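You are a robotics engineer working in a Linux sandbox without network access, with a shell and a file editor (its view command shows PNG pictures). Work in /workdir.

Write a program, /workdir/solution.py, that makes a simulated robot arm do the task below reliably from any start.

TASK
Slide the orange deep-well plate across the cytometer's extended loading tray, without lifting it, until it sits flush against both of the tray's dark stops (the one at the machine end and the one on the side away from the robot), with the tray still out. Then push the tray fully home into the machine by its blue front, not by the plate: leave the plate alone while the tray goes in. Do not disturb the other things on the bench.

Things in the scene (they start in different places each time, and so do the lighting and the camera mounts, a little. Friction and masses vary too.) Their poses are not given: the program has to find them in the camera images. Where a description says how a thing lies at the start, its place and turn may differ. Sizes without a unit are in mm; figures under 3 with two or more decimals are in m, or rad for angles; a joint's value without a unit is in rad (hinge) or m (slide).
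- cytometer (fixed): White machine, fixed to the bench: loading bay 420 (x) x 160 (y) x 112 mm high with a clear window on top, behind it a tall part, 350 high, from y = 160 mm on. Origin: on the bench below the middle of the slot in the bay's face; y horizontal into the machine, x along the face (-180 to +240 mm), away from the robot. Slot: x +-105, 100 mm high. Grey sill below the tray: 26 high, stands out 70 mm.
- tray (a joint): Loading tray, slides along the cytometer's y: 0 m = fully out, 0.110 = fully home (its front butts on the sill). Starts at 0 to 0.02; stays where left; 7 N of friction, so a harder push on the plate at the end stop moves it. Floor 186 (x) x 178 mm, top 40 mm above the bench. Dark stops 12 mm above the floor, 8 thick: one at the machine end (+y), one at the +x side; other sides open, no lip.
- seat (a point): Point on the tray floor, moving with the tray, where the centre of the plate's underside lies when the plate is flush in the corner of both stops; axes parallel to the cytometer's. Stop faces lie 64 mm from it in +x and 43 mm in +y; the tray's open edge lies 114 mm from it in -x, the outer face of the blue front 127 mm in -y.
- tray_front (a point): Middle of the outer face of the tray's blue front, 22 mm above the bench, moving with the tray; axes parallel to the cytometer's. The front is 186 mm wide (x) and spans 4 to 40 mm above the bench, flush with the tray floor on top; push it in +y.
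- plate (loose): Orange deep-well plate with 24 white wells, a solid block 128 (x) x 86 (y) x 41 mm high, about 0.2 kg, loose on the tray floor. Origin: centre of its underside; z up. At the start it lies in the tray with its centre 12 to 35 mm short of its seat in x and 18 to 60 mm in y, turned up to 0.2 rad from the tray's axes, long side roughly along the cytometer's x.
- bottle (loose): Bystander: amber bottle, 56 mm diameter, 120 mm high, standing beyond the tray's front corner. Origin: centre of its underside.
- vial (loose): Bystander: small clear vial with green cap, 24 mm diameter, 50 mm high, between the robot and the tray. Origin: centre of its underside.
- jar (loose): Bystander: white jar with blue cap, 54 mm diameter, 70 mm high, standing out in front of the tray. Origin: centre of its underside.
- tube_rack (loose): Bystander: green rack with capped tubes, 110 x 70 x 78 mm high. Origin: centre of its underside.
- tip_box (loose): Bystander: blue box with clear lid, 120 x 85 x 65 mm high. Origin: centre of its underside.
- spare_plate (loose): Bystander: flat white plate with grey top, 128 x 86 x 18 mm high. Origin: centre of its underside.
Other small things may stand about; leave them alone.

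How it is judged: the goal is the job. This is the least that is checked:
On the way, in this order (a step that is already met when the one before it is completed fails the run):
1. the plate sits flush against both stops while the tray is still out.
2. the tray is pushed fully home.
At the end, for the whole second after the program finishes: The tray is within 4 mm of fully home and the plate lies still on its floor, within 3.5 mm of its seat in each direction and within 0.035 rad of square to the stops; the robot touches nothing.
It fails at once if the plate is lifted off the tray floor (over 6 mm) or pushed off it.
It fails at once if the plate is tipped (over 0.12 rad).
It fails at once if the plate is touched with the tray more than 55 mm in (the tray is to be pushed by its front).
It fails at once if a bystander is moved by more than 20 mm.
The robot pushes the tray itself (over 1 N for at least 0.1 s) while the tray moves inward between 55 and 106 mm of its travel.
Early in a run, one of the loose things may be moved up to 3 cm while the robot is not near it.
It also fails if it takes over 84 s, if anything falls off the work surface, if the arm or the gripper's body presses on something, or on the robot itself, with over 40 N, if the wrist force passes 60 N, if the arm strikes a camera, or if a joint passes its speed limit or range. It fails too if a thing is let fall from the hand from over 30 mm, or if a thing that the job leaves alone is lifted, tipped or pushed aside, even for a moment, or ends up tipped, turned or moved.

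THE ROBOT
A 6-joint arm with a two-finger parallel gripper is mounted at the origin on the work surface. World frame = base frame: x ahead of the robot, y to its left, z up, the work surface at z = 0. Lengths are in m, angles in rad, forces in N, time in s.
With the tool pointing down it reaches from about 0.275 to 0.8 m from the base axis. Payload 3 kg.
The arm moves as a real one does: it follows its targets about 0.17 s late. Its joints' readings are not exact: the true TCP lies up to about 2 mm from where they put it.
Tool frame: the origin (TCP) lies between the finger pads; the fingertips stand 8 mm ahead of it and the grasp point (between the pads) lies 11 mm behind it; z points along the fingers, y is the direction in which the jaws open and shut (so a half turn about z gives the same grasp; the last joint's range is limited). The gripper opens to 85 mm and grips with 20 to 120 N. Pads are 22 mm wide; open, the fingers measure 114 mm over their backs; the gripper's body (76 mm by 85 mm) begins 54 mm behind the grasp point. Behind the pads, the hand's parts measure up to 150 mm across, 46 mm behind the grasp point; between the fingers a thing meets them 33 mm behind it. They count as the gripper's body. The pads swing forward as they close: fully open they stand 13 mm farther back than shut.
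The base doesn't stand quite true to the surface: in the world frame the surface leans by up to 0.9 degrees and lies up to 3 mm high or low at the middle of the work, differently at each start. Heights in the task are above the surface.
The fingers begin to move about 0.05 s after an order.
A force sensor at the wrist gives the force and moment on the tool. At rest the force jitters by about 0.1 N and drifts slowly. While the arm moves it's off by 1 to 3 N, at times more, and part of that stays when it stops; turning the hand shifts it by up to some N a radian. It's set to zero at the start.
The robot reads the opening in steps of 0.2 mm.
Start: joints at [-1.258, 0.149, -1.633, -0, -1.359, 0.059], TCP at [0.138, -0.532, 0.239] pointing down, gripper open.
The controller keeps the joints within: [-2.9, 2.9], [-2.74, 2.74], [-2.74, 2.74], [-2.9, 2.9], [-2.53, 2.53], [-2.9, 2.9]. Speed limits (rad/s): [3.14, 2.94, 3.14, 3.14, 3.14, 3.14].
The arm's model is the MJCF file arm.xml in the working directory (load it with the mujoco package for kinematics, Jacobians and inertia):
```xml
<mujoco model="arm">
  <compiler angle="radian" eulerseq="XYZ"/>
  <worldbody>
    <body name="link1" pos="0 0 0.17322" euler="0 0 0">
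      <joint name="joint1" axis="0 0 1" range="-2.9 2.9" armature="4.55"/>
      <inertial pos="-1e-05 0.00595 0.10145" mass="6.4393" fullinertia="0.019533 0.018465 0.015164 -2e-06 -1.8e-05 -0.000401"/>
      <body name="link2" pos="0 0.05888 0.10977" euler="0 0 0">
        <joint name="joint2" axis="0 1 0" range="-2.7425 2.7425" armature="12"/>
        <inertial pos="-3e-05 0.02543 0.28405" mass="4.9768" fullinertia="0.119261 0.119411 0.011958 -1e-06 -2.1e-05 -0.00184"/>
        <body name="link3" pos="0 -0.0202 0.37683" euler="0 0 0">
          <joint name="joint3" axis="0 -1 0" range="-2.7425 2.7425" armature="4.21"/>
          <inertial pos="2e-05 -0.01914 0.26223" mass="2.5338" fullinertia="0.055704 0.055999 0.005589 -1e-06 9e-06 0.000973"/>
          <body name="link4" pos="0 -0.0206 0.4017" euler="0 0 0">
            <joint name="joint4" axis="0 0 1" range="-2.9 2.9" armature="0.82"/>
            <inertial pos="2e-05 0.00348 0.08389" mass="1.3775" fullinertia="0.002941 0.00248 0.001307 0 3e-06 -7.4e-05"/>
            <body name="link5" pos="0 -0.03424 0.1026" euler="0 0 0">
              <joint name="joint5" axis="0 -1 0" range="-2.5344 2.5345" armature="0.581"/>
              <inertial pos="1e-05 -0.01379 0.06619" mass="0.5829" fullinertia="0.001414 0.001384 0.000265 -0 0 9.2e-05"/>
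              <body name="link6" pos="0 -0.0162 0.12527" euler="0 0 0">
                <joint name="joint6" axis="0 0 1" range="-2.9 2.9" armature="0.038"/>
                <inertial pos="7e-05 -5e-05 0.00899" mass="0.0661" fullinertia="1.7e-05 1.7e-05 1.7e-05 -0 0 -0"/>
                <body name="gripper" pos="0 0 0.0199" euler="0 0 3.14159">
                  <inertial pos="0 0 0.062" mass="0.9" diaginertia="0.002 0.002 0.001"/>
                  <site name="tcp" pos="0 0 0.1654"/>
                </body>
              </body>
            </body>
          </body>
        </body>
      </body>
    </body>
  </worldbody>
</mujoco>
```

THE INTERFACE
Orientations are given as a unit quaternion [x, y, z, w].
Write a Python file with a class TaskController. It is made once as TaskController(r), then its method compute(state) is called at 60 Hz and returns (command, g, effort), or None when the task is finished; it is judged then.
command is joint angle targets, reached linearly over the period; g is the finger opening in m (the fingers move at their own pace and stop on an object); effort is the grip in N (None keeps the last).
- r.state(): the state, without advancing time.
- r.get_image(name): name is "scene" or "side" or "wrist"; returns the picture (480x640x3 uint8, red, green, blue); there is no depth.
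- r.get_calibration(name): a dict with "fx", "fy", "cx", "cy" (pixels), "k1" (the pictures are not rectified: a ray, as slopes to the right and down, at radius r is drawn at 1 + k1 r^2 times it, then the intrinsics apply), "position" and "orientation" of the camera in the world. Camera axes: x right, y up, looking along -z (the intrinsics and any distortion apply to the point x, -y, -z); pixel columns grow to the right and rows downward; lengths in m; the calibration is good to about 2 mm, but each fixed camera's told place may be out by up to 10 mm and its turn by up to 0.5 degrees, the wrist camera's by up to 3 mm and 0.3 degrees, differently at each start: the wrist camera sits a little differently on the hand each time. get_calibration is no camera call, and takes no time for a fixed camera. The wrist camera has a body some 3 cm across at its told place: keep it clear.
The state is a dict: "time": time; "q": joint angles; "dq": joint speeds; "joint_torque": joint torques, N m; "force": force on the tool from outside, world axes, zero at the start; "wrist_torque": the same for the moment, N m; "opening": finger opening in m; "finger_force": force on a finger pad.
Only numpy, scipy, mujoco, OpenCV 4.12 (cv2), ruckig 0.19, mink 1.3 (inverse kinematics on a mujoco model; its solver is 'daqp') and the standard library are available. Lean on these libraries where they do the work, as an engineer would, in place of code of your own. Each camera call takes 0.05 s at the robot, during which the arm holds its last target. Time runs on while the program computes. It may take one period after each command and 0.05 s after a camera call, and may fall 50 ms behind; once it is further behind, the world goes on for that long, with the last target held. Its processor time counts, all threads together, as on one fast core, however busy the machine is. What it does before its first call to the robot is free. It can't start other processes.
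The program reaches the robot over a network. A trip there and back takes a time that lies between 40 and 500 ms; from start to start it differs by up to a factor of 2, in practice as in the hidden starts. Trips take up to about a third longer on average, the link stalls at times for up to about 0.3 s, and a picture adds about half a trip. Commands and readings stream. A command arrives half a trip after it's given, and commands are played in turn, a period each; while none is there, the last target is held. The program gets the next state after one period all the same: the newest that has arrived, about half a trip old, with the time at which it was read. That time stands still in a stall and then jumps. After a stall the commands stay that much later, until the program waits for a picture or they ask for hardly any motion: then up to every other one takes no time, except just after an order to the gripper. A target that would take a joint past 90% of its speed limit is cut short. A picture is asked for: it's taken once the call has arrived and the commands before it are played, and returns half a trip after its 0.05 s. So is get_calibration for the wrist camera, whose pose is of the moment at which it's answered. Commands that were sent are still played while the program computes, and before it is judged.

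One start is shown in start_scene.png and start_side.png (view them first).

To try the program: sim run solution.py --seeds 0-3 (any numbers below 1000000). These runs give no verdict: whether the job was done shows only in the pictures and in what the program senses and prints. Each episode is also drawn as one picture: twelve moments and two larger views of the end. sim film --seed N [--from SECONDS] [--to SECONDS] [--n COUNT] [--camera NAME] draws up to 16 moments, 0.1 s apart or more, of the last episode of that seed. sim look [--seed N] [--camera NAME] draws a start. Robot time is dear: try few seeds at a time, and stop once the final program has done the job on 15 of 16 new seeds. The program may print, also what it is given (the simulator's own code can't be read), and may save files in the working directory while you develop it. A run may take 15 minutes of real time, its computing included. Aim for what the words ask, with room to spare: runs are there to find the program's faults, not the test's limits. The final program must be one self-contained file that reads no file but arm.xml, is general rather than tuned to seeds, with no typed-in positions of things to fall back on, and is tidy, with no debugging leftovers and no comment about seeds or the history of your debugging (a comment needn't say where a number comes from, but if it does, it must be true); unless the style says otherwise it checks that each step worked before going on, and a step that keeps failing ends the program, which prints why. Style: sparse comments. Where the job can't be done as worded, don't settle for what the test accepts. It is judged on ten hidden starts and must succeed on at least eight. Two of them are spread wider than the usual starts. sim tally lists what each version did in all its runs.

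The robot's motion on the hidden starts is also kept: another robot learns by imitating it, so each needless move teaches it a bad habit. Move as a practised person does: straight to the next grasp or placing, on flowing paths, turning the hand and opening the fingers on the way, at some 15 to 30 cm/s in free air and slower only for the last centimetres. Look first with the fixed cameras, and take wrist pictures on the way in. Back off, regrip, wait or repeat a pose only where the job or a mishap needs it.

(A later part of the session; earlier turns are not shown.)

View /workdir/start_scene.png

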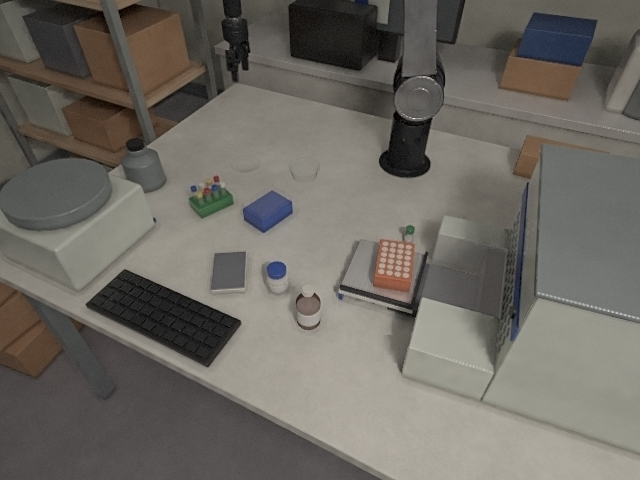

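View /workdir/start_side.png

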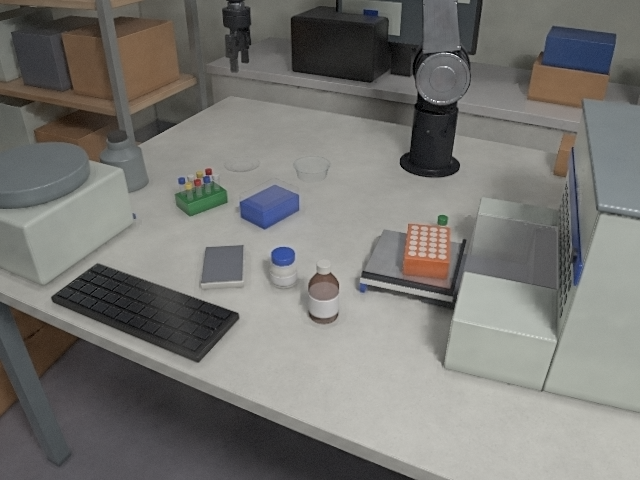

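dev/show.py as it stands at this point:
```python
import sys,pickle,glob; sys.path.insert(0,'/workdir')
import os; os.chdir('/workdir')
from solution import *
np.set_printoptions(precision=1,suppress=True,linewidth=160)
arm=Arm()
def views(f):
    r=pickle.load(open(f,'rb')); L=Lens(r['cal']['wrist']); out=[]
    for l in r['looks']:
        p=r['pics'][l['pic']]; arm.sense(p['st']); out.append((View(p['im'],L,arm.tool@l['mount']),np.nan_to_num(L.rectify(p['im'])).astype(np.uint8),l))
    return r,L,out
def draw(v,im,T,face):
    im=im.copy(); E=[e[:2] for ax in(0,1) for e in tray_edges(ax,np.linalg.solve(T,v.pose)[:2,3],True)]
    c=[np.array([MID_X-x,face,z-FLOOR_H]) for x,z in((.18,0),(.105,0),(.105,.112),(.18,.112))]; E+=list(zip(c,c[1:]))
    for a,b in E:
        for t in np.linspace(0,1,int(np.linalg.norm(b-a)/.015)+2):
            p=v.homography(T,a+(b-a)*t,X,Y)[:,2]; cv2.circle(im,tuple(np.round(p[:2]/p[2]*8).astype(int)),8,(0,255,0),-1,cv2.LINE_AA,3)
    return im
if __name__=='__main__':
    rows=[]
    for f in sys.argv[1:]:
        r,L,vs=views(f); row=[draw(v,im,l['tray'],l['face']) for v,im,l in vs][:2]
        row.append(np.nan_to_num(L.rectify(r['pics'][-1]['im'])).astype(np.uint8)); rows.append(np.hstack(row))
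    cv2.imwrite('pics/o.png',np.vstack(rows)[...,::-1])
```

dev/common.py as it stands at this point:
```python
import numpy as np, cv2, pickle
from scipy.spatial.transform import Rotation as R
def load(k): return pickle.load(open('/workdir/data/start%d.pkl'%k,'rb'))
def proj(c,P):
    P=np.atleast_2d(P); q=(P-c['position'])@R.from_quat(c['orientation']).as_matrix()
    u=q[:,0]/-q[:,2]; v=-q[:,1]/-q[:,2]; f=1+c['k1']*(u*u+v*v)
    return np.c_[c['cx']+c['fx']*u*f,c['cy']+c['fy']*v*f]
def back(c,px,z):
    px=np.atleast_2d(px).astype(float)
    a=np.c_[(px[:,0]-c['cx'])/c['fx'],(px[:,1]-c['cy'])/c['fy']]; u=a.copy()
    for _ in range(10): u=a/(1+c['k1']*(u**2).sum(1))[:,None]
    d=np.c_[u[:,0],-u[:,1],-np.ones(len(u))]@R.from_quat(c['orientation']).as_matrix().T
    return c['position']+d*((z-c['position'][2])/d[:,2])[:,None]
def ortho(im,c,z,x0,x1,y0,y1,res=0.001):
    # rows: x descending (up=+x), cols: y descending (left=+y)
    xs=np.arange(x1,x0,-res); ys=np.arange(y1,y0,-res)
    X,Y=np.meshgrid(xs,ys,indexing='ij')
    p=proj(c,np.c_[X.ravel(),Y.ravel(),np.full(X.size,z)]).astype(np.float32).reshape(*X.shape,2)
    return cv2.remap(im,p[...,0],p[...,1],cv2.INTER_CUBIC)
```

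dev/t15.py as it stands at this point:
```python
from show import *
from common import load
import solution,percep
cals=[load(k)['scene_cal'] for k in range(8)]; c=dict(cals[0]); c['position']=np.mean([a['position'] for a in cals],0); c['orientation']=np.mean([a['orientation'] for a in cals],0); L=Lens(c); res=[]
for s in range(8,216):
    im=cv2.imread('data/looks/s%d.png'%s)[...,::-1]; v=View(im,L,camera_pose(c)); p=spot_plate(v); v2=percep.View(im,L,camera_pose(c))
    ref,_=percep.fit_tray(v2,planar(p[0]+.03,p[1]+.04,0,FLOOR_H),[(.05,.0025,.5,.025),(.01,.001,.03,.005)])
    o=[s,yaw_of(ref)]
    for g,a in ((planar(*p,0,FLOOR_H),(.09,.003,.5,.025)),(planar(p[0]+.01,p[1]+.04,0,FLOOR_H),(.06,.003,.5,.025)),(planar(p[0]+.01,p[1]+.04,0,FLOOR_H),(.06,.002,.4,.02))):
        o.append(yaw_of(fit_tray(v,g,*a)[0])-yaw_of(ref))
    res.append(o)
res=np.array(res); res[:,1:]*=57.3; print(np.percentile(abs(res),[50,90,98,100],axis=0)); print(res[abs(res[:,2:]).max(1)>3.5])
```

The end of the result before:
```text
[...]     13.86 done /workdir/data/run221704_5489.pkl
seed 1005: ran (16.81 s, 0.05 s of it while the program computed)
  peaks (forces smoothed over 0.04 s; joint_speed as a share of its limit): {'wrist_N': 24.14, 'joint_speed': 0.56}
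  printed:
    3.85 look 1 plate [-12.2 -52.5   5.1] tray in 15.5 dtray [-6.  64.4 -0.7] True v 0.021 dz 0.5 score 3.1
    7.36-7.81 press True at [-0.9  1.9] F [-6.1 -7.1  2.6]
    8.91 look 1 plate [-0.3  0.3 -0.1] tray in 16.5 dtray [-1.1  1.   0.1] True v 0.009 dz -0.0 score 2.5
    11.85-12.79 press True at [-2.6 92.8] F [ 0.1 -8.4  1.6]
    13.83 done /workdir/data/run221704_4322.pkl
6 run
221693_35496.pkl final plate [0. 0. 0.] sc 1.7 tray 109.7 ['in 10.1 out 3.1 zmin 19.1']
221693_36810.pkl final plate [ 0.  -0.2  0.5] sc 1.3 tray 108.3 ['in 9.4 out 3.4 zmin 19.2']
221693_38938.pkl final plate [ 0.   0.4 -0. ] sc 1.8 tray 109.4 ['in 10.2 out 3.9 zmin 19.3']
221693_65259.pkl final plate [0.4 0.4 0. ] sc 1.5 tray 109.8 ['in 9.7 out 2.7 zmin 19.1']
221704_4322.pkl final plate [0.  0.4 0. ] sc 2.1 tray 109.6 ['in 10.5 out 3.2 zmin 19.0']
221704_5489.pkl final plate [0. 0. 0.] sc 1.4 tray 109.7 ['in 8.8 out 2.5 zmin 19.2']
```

```bash
cd /workdir; sim run dev/rec.py --seeds 1006-1015 | grep -v drawn | cut -c1-150; python dev/audit.py 10
```

```text
seed 1006: ran (16.5 s, 0.06 s of it while the program computed)
  peaks (forces smoothed over 0.04 s; joint_speed as a share of its limit): {'wrist_N': 28.92, 'joint_speed': 0.6}
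  printed:
    3.56 look 1 plate [-27.2 -46.5   4. ] tray in 15.0 dtray [13.  37.4 -0.4] True v 0.025 dz 2.8 score 2.7
    6.88-7.41 press True at [-0.7  1.7] F [-6.1 -6.5  4.5]
    8.48 look 1 plate [-0.   0.1  0.1] tray in 15.9 dtray [-0.8  0.9 -0.2] True v 0.012 dz 0.2 score 2.5
    11.46-12.40 press True at [-3.3 93.3] F [ 3.2 -8.8 -0. ]
    13.23 done /workdir/data/run221723_42149.pkl
seed 1007: ran (17.07 s, 0.06 s of it while the program computed)
  peaks (forces smoothed over 0.04 s; joint_speed as a share of its limit): {'wrist_N': 25.8, 'joint_speed': 0.55}
  printed:
    4.03 look 1 plate [-13.9 -57.9  -2.2] tray in 11.0 dtray [ 0.2 56.5 -1. ] True v 0.025 dz -2.8 score 2.2
    7.63-8.07 press True at [-1.2  2.4] F [-6.4 -6.6  4.3]
    9.15 look 1 plate [-0.1  0.3 -0. ] tray in 12.5 dtray [-1.   1.5  0. ] True v 0.015 dz -0.1 score 2.0
    12.12-13.15 press True at [-0.7 97.5] F [ 2.8 -8.2  1.3]
    14.18 done /workdir/data/run221723_32499.pkl
seed 1008: ran (16.19 s, 0.06 s of it while the program computed)
  peaks (forces smoothed over 0.04 s; joint_speed as a share of its limit): {'wrist_N': 27.15, 'joint_speed': 0.59}
  printed:
    3.54 look 1 plate [-15.4 -50.5  -5.2] tray in 19.0 dtray [12.9 49.8  1. ] True v 0.029 dz 3.7 score 2.4
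    6.83-7.41 press True at [-0.1  1.7] F [-7.  -6.9  5.3]
    8.46 look 1 plate [0.2 0.2 0. ] tray in 19.8 dtray [-0.7  0.8 -0.1] True v 0.011 dz 0.2 score 2.3
    11.37-12.22 press True at [-2.8 89.7] F [ 0.3 -8.2 -1.2]
    13.25 done /workdir/data/run221723_24674.pkl
seed 1009: ran (16.58 s, 0.06 s of it while the program computed)
  peaks (forces smoothed over 0.04 s; joint_speed as a share of its limit): {'wrist_N': 25.96, 'joint_speed': 0.57}
  printed:
    3.83 look 1 plate [-20.7 -43.7 -10.8] tray in 15.5 dtray [ 5.2 38.2 -0.8] True v 0.021 dz 2.3 score 3.0
    7.12-7.59 press True at [-0.3  2.9] F [-6.4 -6.3  4.3]
    8.66 look 1 plate [-0.1  0.2 -0. ] tray in 17.5 dtray [-0.5  2.  -0. ] True v 0.009 dz 0.0 score 2.3
    11.54-12.52 press True at [-1.7 92.9] F [ 2.3 -8.1  1.2]
    13.56 done /workdir/data/run221723_61560.pkl
seed 1010: ran (21.61 s, 0.07 s of it while the program computed)
  peaks (forces smoothed over 0.04 s; joint_speed as a share of its limit): {'wrist_N': 27.09, 'joint_speed': 0.58}
  printed:
    3.84 look 1 plate [-11.5 -47.9 -86. ] tray in 16.0 dtray [15.9 46.6 -0.5] True v 0.024 dz 3.2 score 1.8
       plan cost 14.2 1.0 [-43.1 -21.7   5.7]
       plan cost 52.4 -1.0 [-35.5 -21.   -5.7]
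    9.27 look 1 plate [-39.7 -19.   11.5] tray in 16.1 dtray [-0.2  0.1  0.2] True v 0.046 dz 0.3 score 1.4
    11.93-12.62 press True at [-0.4  2.2] F [-6.4 -6.6  5.8]
    13.70 look 1 plate [0.4 0.7 0.1] tray in 17.7 dtray [-0.1  1.6 -0.2] True v 0.029 dz 1.7 score 1.8
    16.64-17.59 press True at [-3.  91.6] F [ 0.9 -8.5  2.4]
    18.63 done /workdir/data/run221734_2554.pkl
seed 1011: ran (16.54 s, 0.06 s of it while the program computed)
  peaks (forces smoothed over 0.04 s; joint_speed as a share of its limit): {'wrist_N': 26.82, 'joint_speed': 0.58}
  printed:
    3.87 look 1 plate [-26.  -32.3  11.1] tray in 1.0 dtray [-0.5 26.7 -0.1] True v 0.020 dz 2.7 score 2.4
    6.89-7.58 press True at [-1.   1.3] F [-6.2 -6.3  5.3]
    8.66 look 1 plate [-0.   0.2 -0. ] tray in 2.5 dtray [-0.5  1.5 -0. ] True v 0.032 dz 1.7 score 2.2
    11.78-12.68 press True at [ -2.1 107.1] F [ 2.8 -8.1  1.5]
    13.69 done /workdir/data/run221734_10133.pkl
seed 1012: ran (16.95 s, 0.06 s of it while the program computed)
  peaks (forces smoothed over 0.04 s; joint_speed as a share of its limit): {'wrist_N': 26.33, 'joint_speed': 0.55}
  printed:
    3.70 look 1 plate [-29.3 -55.5 -12.7] tray in 9.0 dtray [31.4 62.2  0.5] True v 0.018 dz -0.8 score 2.3
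    7.26-7.67 press True at [-1.   2.2] F [-6.  -6.6  2.8]
    8.74 look 1 plate [-0.2 -0.2 -0.1] tray in 10.5 dtray [-1.   1.5  0. ] True v 0.010 dz -0.2 score 2.0
    11.77-12.93 press True at [-2.2 99.9] F [-0.1 -8.9  1.2]
    13.97 done /workdir/data/run221734_46579.pkl
seed 1013: ran (16.82 s, 0.06 s of it while the program computed)
  peaks (forces smoothed over 0.04 s; joint_speed as a share of its limit): {'wrist_N': 27.06, 'joint_speed': 0.57}
  printed:
    3.89 look 1 plate [-29.3 -42.2   6.2] tray in 13.5 dtray [21.  51.1 -1. ] True v 0.035 dz 1.3 score 2.2
    7.38-7.97 press True at [-0.8  3.1] F [-6.1 -7.   5.7]
    9.05 look 1 plate [0.  0.3 0.1] tray in 16.3 dtray [-0.5  2.8 -0. ] True v 0.031 dz 1.7 score 2.1
    11.97-12.89 press True at [-2.1 93.7] F [ 3.6 -8.6  2.1]
    13.93 done /workdir/data/run221735_13128.pkl
seed 1014: ran (17.51 s, 0.06 s of it while the program computed)
  peaks (forces smoothed over 0.04 s; joint_speed as a share of its limit): {'wrist_N': 26.8, 'joint_speed': 0.54}
  printed:
    4.10 look 1 plate [-29.2 -31.2   1.9] tray in 9.5 dtray [ 1.  32.  -0.1] True v 0.036 dz -4.0 score 2.3
    7.42-8.17 press True at [0.3 2.7] F [-6.3 -6.2  3.8]
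    9.25 look 1 plate [0.1 0.5 0. ] tray in 11.3 dtray [ 0.1  1.8 -0.1] True v 0.021 dz 2.2 score 2.0
    12.33-13.43 press True at [-2.4 98.5] F [-0.3 -8.3  1.7]
    14.45 done /workdir/data/run221745_7407.pkl
seed 1015: ran (16.27 s, 0.06 s of it while the program computed)
  peaks (forces smoothed over 0.04 s; joint_speed as a share of its limit): {'wrist_N': 25.18, 'joint_speed': 0.57}
  printed:
    3.49 look 1 plate [-37.  -46.3   4.3] tray in -0.5 dtray [31.1 53.9 -0.1] True v 0.036 dz 3.0 score 2.1
    6.70-7.18 press True at [-0.8  0.9] F [-6.7 -4.6  4.5]
    8.24 look 1 plate [ 0.1  0.2 -0. ] tray in -0.5 dtray [-1.2 -0.  -0.1] True v 0.010 dz 0.1 score 2.4
    11.36-12.43 press True at [ -2.9 110.1] F [ 1.2 -8.5  1.2]
    13.46 done /workdir/data/run221745_6610.pkl
10 run
221723_24674.pkl final plate [-0. -0. -0.] sc 1.9 tray 108.8 ['in 8.6 out 2.3 zmin 19.4']
221723_32499.pkl final plate [ 0.4 -0.   0. ] sc 1.4 tray 109.8 ['in 10.5 out 4.5 zmin 19.2']
221723_42149.pkl final plate [0.4 0.4 0. ] sc 2.1 tray 110.5 ['in 9.1 out 3.6 zmin 19.4']
221723_61560.pkl final plate [-0.  -0.4  0. ] sc 2.0 tray 109.6 ['in 10.1 out 3.6 zmin 19.3']
221734_10133.pkl audit: no plate ['in 1000.0 out 4.6 zmin 19.6']
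221734_2554.pkl final plate [ 0.4  0.4 -0. ] sc 2.0 tray 109.7 ['in 6.8 out 12.9 zmin 18.1', 'in 8.1 out 4.2 zmin 19.5']
221734_46579.pkl final plate [-0.   0.8 -0. ] sc 1.7 tray 108.7 ['in 10.0 out 3.2 zmin 19.2']
221735_13128.pkl final plate [0.4 0.  0. ] sc 1.9 tray 110.2 ['in 10.5 out 4.8 zmin 19.2']
221745_6610.pkl audit: no plate ['in 8.4 out 3.2 zmin 19.3']
221745_7407.pkl final plate [0.  0.8 0. ] sc 1.7 tray 108.7 ['in 9.1 out 3.7 zmin 19.2']
```

```bash
cd /workdir; cat > dev/by.py <<'E'
from show import *
fs=sorted(glob.glob('data/run*.pkl'))[-int(sys.argv[1]):]; ims=[]; top=[]
for f in fs:
    r=pickle.load(open(f,'rb')); a,b=[cv2.cvtColor(x,cv2.COLOR_RGB2GRAY).astype(np.float32) for x in (r['pics'][0]['im'],r['last'])]
    b*=a.mean()/b.mean(); im=np.clip(np.dstack([a,b,b])*1.2,0,255).astype(np.uint8)[150:390,170:490]; ims.append(cv2.resize(im,None,fx=1.5,fy=1.5))
    if '10133' in f or '_6610' in f: top.append(cv2.resize(r['pics'][-1]['im'],None,fx=1.5,fy=1.5))
while len(ims)%4: ims.append(ims[0]*0)
cv2.imwrite('pics/o.png',np.vstack([np.hstack(ims[i:i+4]) for i in range(0,len(ims),4)])[...,::-1])
if top: cv2.imwrite('pics/o2.png',np.hstack(top)[...,::-1])
E
python dev/by.py 16
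```

View /workdir/pics/o.png

View /workdir/pics/o2.png

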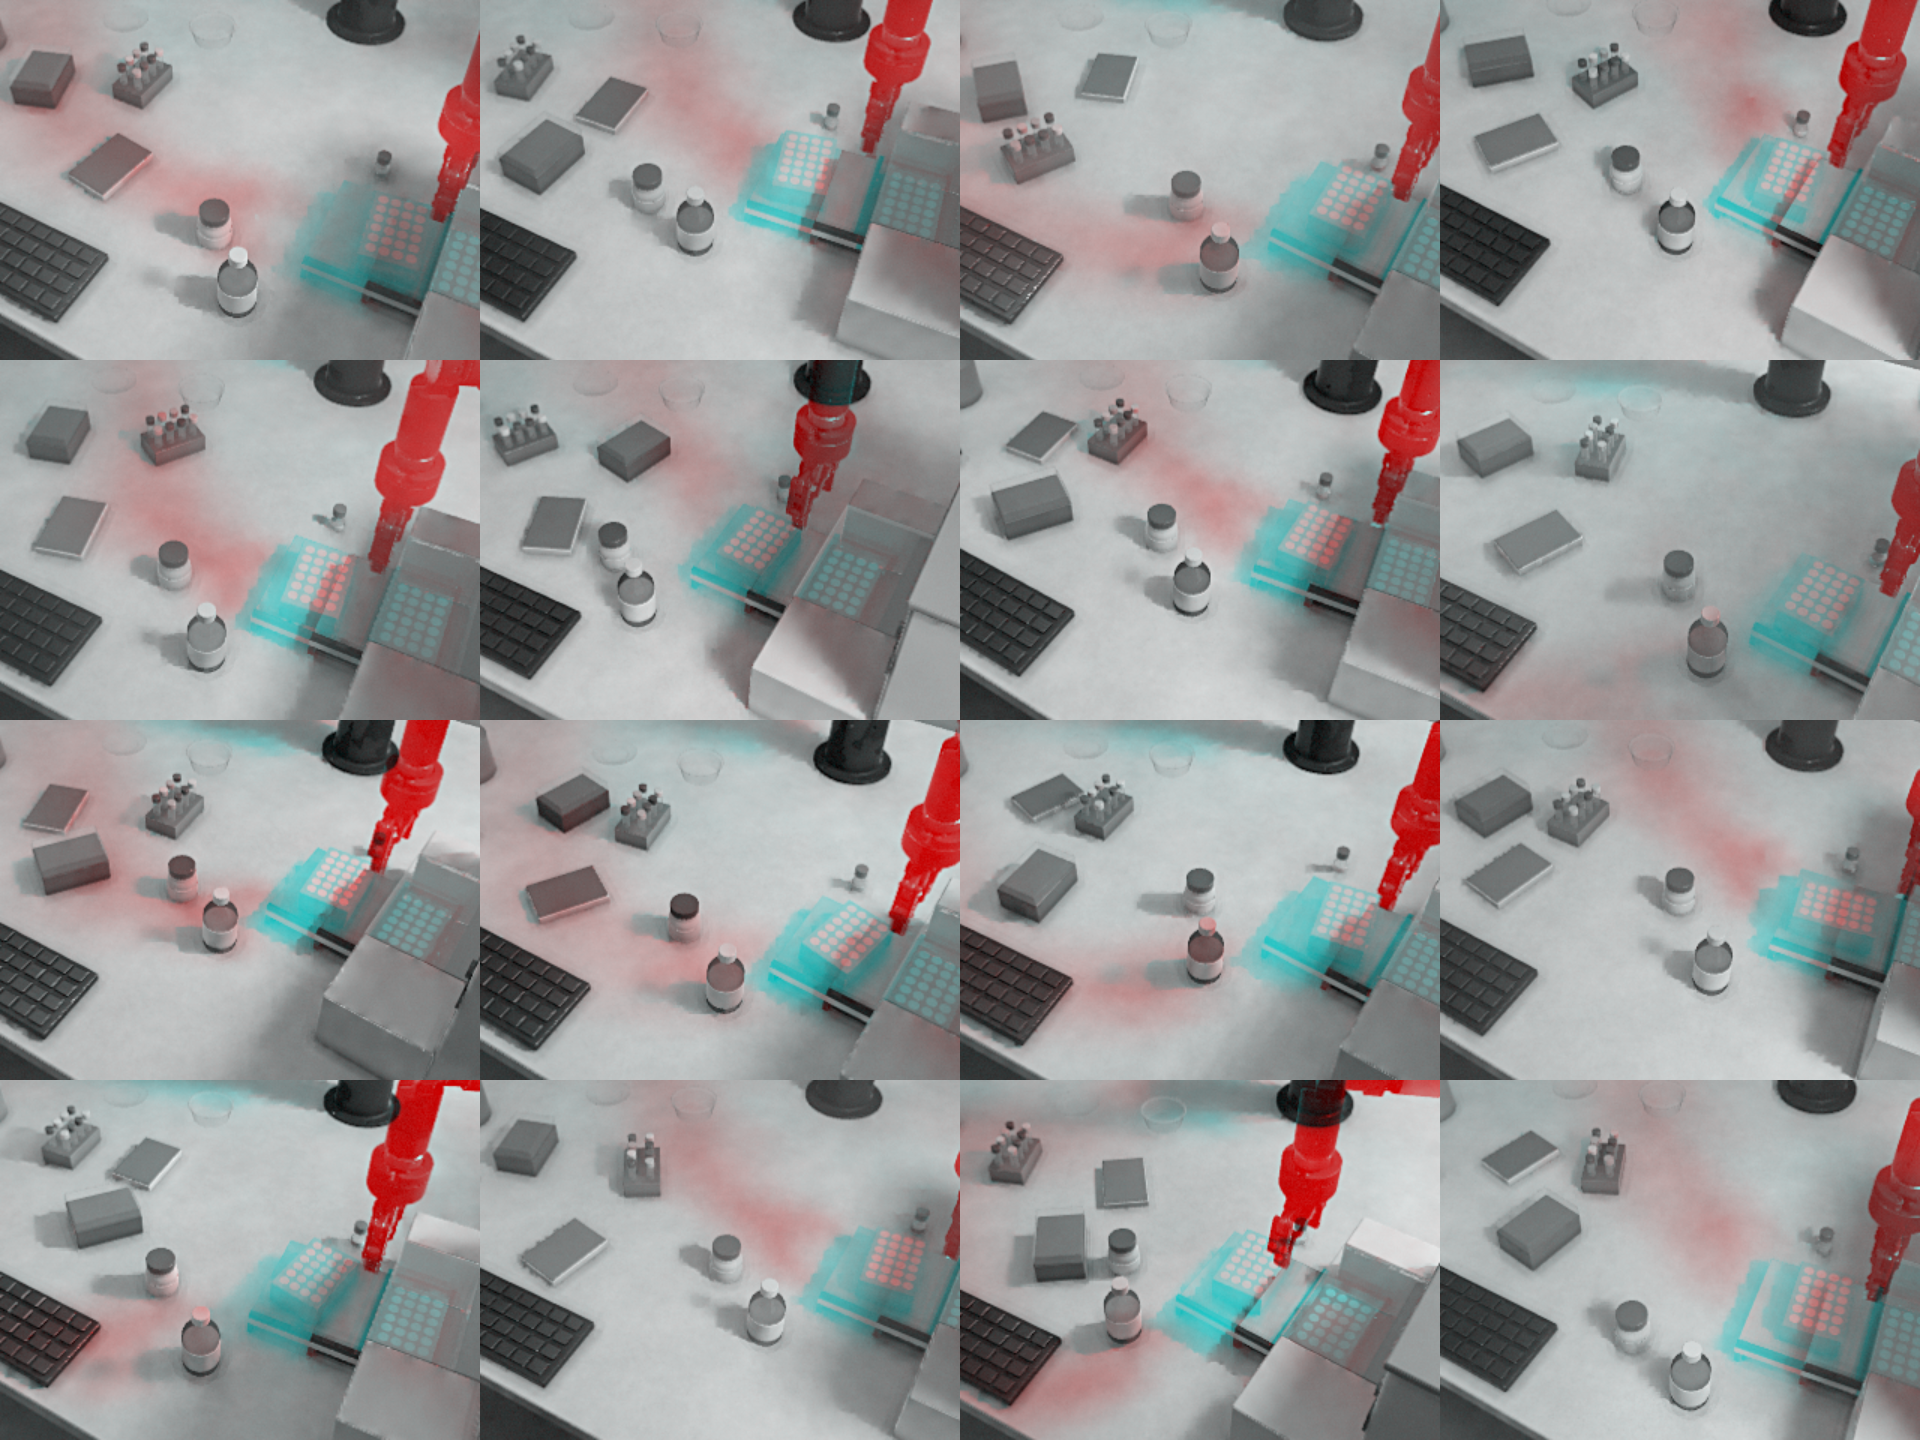

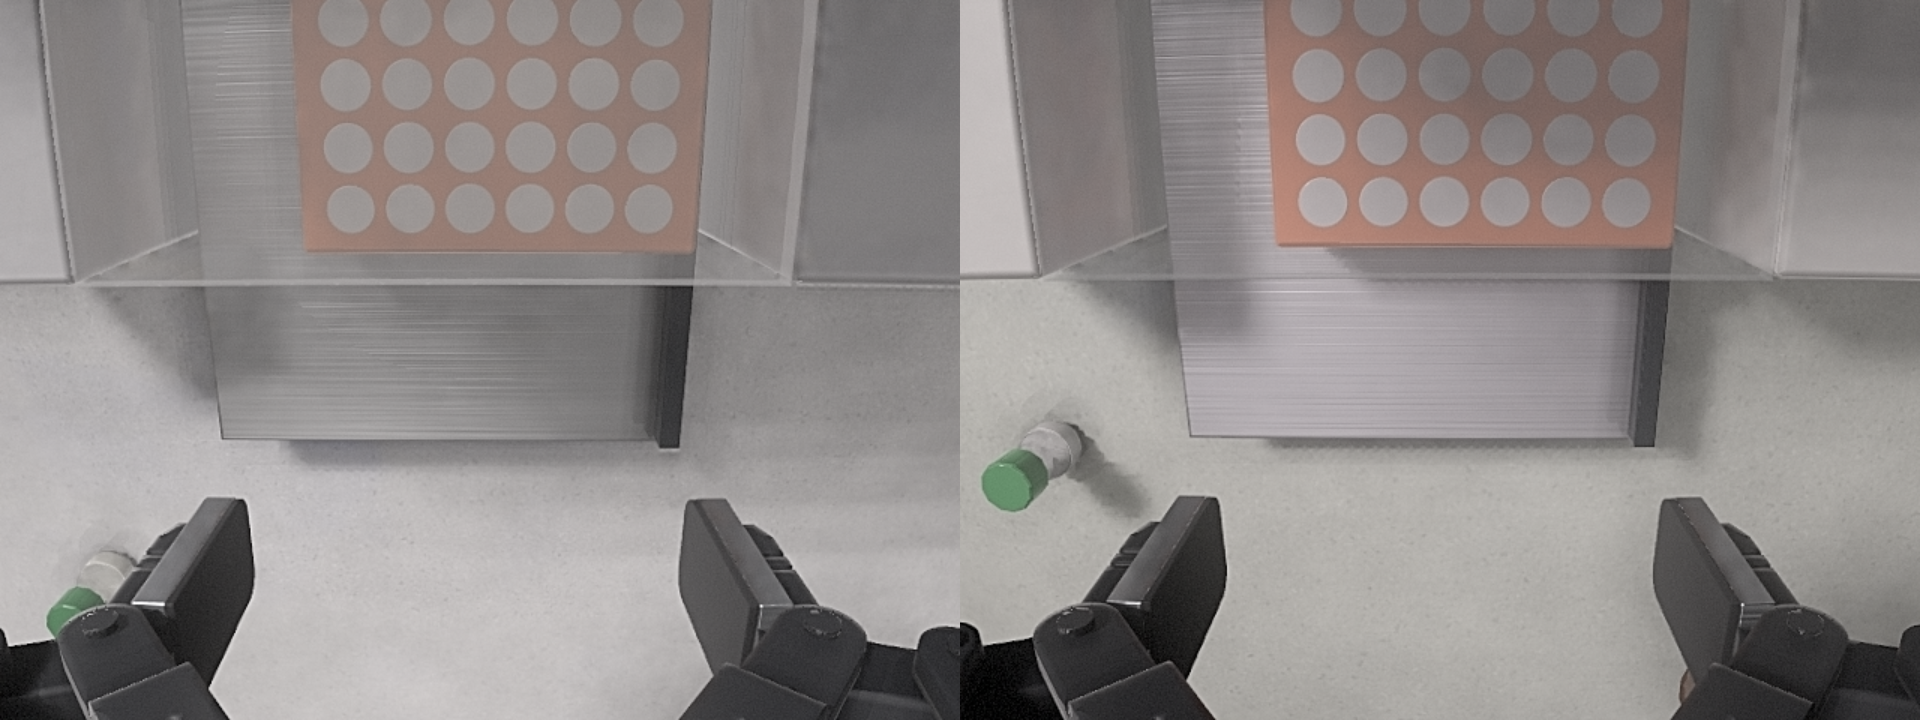

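```bash
cd /workdir; cmp solution.py dev/final_candidate.py && sim run solution.py --seeds 191-191 && sim run solution.py --seeds 75-75; sim tally | tail -20; cp $(ls -t pics/film_*_191.png | head -1) pics/a.png; cp $(ls -t pics/film_*_75.png | head -1) pics/b.png
```

View /workdir/pics/a.png

View /workdir/pics/b.png

```text
seed 191: ran (24.75 s, 0.06 s of it while the program computed)
  peaks (forces smoothed over 0.04 s; joint_speed as a share of its limit): {'wrist_N': 24.81, 'joint_speed': 0.56}
seed 191 drawn, picture: /workdir/pics/film_50_191.png
1 run
seed 75: ran (19.13 s, 0.06 s of it while the program computed)
  peaks (forces smoothed over 0.04 s; joint_speed as a share of its limit): {'wrist_N': 27.22, 'joint_speed': 0.57}
seed 75 drawn, picture: /workdir/pics/film_51_75.png
1 run
version 1, dev/grab.py: 8 runs, on seeds 0-7; peak wrist force 0 N, highest fall 0 mm, largest shift of a thing to be left alone 0 mm
version 2, dev/exp1.py: 2 runs, on seeds 0-1; peak wrist force 15 N, highest fall 0 mm, largest shift of a thing to be left alone 0 mm
version 3, dev/exp2.py: 2 runs, on seeds 2-3; peak wrist force 60 N, highest fall 0 mm, largest shift of a thing to be left alone 0 mm
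version 4, dev/exp2.py: 2 runs, on seeds 4-5; peak wrist force 20 N, highest fall 0 mm, largest shift of a thing to be left alone 0 mm
version 5, dev/exp3.py: 2 runs, on seeds 174,178; peak wrist force 1 N, highest fall 0 mm, largest shift of a thing to be left alone 0 mm
version 6, dev/rec.py: 3 runs, on seeds 2,6-7; peak wrist force 25 N, highest fall 0 mm, largest shift of a thing to be left alone 0 mm
version 7, dev/rec.py: 4 runs, on seeds 8-11; peak wrist force 28 N, highest fall 0 mm, largest shift of a thing to be left alone 0 mm
version 8, dev/rec.py: 4 runs, on seeds 40,62,82,181; peak wrist force 30 N, highest fall 0 mm, largest shift of a thing to be left alone 0 mm
version 9, dev/watch.py: 6 runs, on seeds 8-13; peak wrist force 0 N, highest fall 0 mm, largest shift of a thing to be left alone 0 mm
version 10, dev/rec.py: 16 runs, on seeds 1000-1015; peak wrist force 30 N, highest fall 0 mm, largest shift of a thing to be left alone 0 mm
version 11, solution.py as it stands: 2 runs, on seeds 75,191; peak wrist force 27 N, highest fall 0 mm, largest shift of a thing to be left alone 0 mm
```

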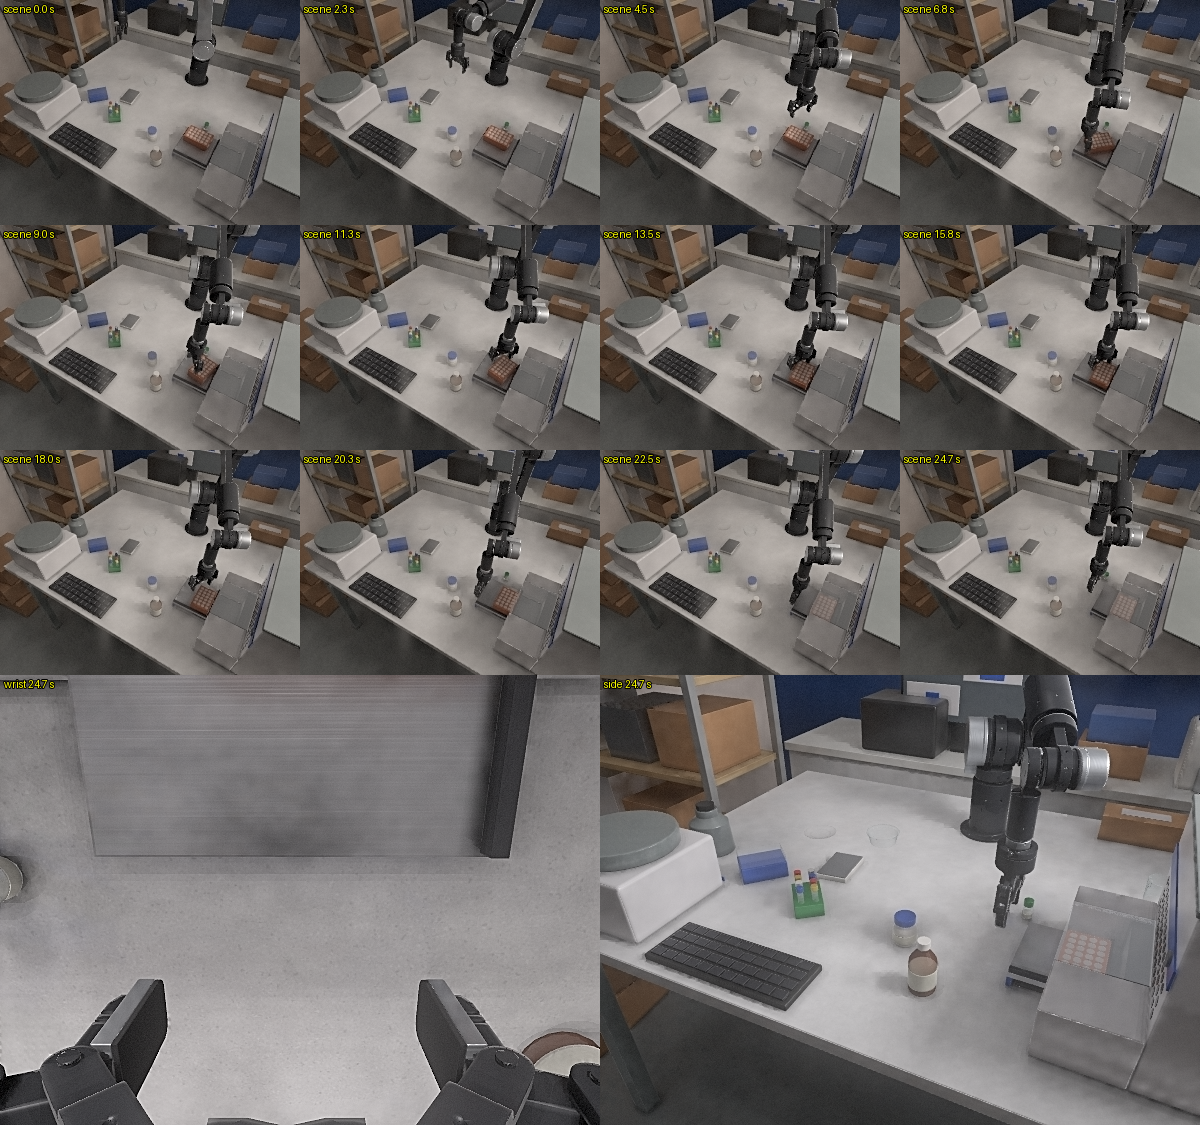

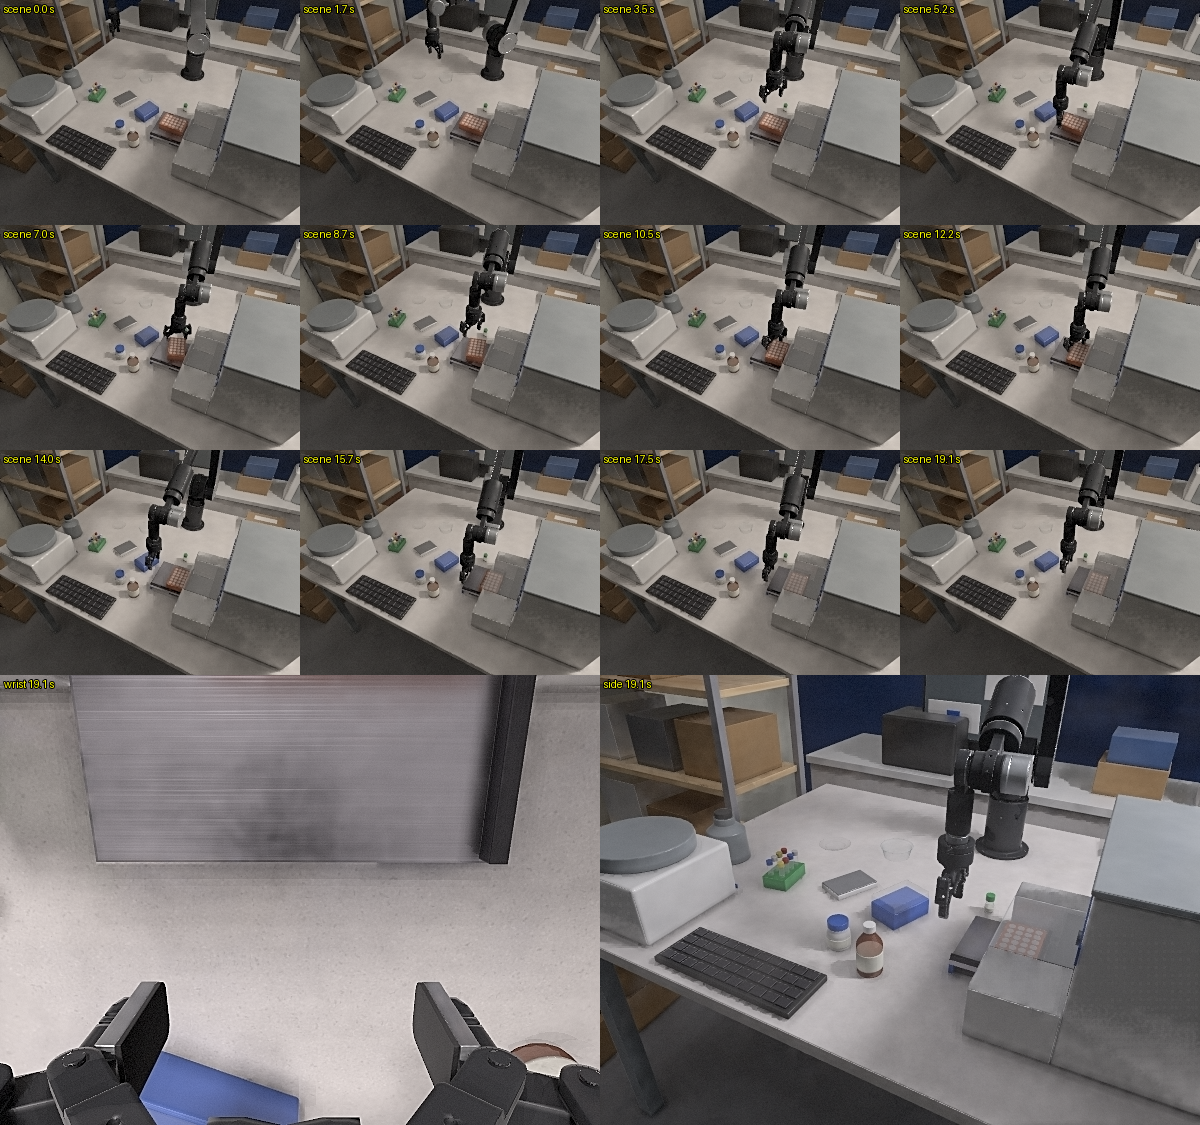

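```bash
cd /workdir; cat > dev/t18.py <<'E'
from show import *
from common import load
cals=[load(k)['scene_cal'] for k in range(8)]; c=dict(cals[0]); c['position']=np.mean([a['position'] for a in cals],0); c['orientation']=np.mean([a['orientation'] for a in cals],0); L=Lens(c); res=[]; ims={}; bot=[]
for s in range(8,216):
    im=cv2.imread('data/looks/s%d.png'%s)[...,::-1]; v=View(im,L,camera_pose(c)); p=spot_plate(v)
    T,sc=fit_tray(v,planar(*p,0,FLOOR_H)@frame(SEAT_FROM_PLATE),.06,.002,.4,.02); rgb=np.nan_to_num(L.rectify(im))
    W=lambda img,z,o,n,st=.002:cv2.warpPerspective(img,v.homography(T,np.array([o[0],o[1],z]),X*st,Y*st),n,flags=cv2.INTER_LINEAR|cv2.WARP_INVERSE_MAP)
    g=W(v.shade,.012,(.066,-.18),(3,55)).mean(1); T=T@planar(0,-.18+.002*(np.diff(g).argmin()+.5)+.1245,0)
    o=W(rgb,0,(-.25,-.36),(250,190)); m=((o[...,2]-o[...,:2].max(2)>18)|(o[...,1]-o[...,[0,2]].max(2)>14)).astype(np.uint8)
    n,l,st,ce=cv2.connectedComponentsWithStats(m); d=999
    for i in range(1,n):
        P=np.argwhere(l==i)[:,::-1]*2+[-250,-360]
        if st[i,4]>60 and P[:,1].mean()<-170: d=min(d,np.hypot(np.maximum(np.abs(P[:,0]+21)-75,0),P[:,1]+127).min())
    w=W(rgb,.02,(.08,-.3),(80,110)); am=cv2.GaussianBlur(W(v.redness,.04,(.1,-.3),(80,110)),None,6); bot.append(np.array(cv2.minMaxLoc(am)[3])*2+[100,-300])
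    o=cv2.resize(o.astype(np.uint8),None,fx=2,fy=2); cv2.rectangle(o,(250-114,360-127),(250+72,400),(0,255,0),1)
    for x in (-78,25): cv2.rectangle(o,(250+x,360-161),(250+x+11,360-139),(255,0,0),1)
    cv2.putText(o,'%d: %d'%(s,d),(5,20),0,.6,(255,255,0),2); res.append((d,s)); ims[s]=o
res.sort(); print([(round(d),s) for d,s in res[:30]]); print('bottle',np.percentile(bot,[0,5,50,95,100],axis=0))
cv2.imwrite('pics/o.png',np.vstack([np.hstack([ims[s] for _,s in res[i:i+4]]) for i in (0,4,8)])[...,::-1])
E
python dev/t18.py
```

View /workdir/pics/o.png

```text
[(23, 75), (83, 180), (93, 194), (109, 142), (109, 212), (111, 210), (113, 53), (114, 115), (117, 189), (117, 13), (117, 76), (119, 148), (120, 112), (121, 77), (121, 123), (121, 153), (123, 11), (123, 42), (123, 114), (123, 125), (123, 193), (123, 202), (123, 213), (123, 211), (125, 55), (125, 63), (125, 73), (125, 101), (125, 137), (125, 141)]
bottle [[ 100. -208.]
 [ 136. -188.]
 [ 152. -166.]
 [ 166. -142.]
 [ 172. -100.]]
```

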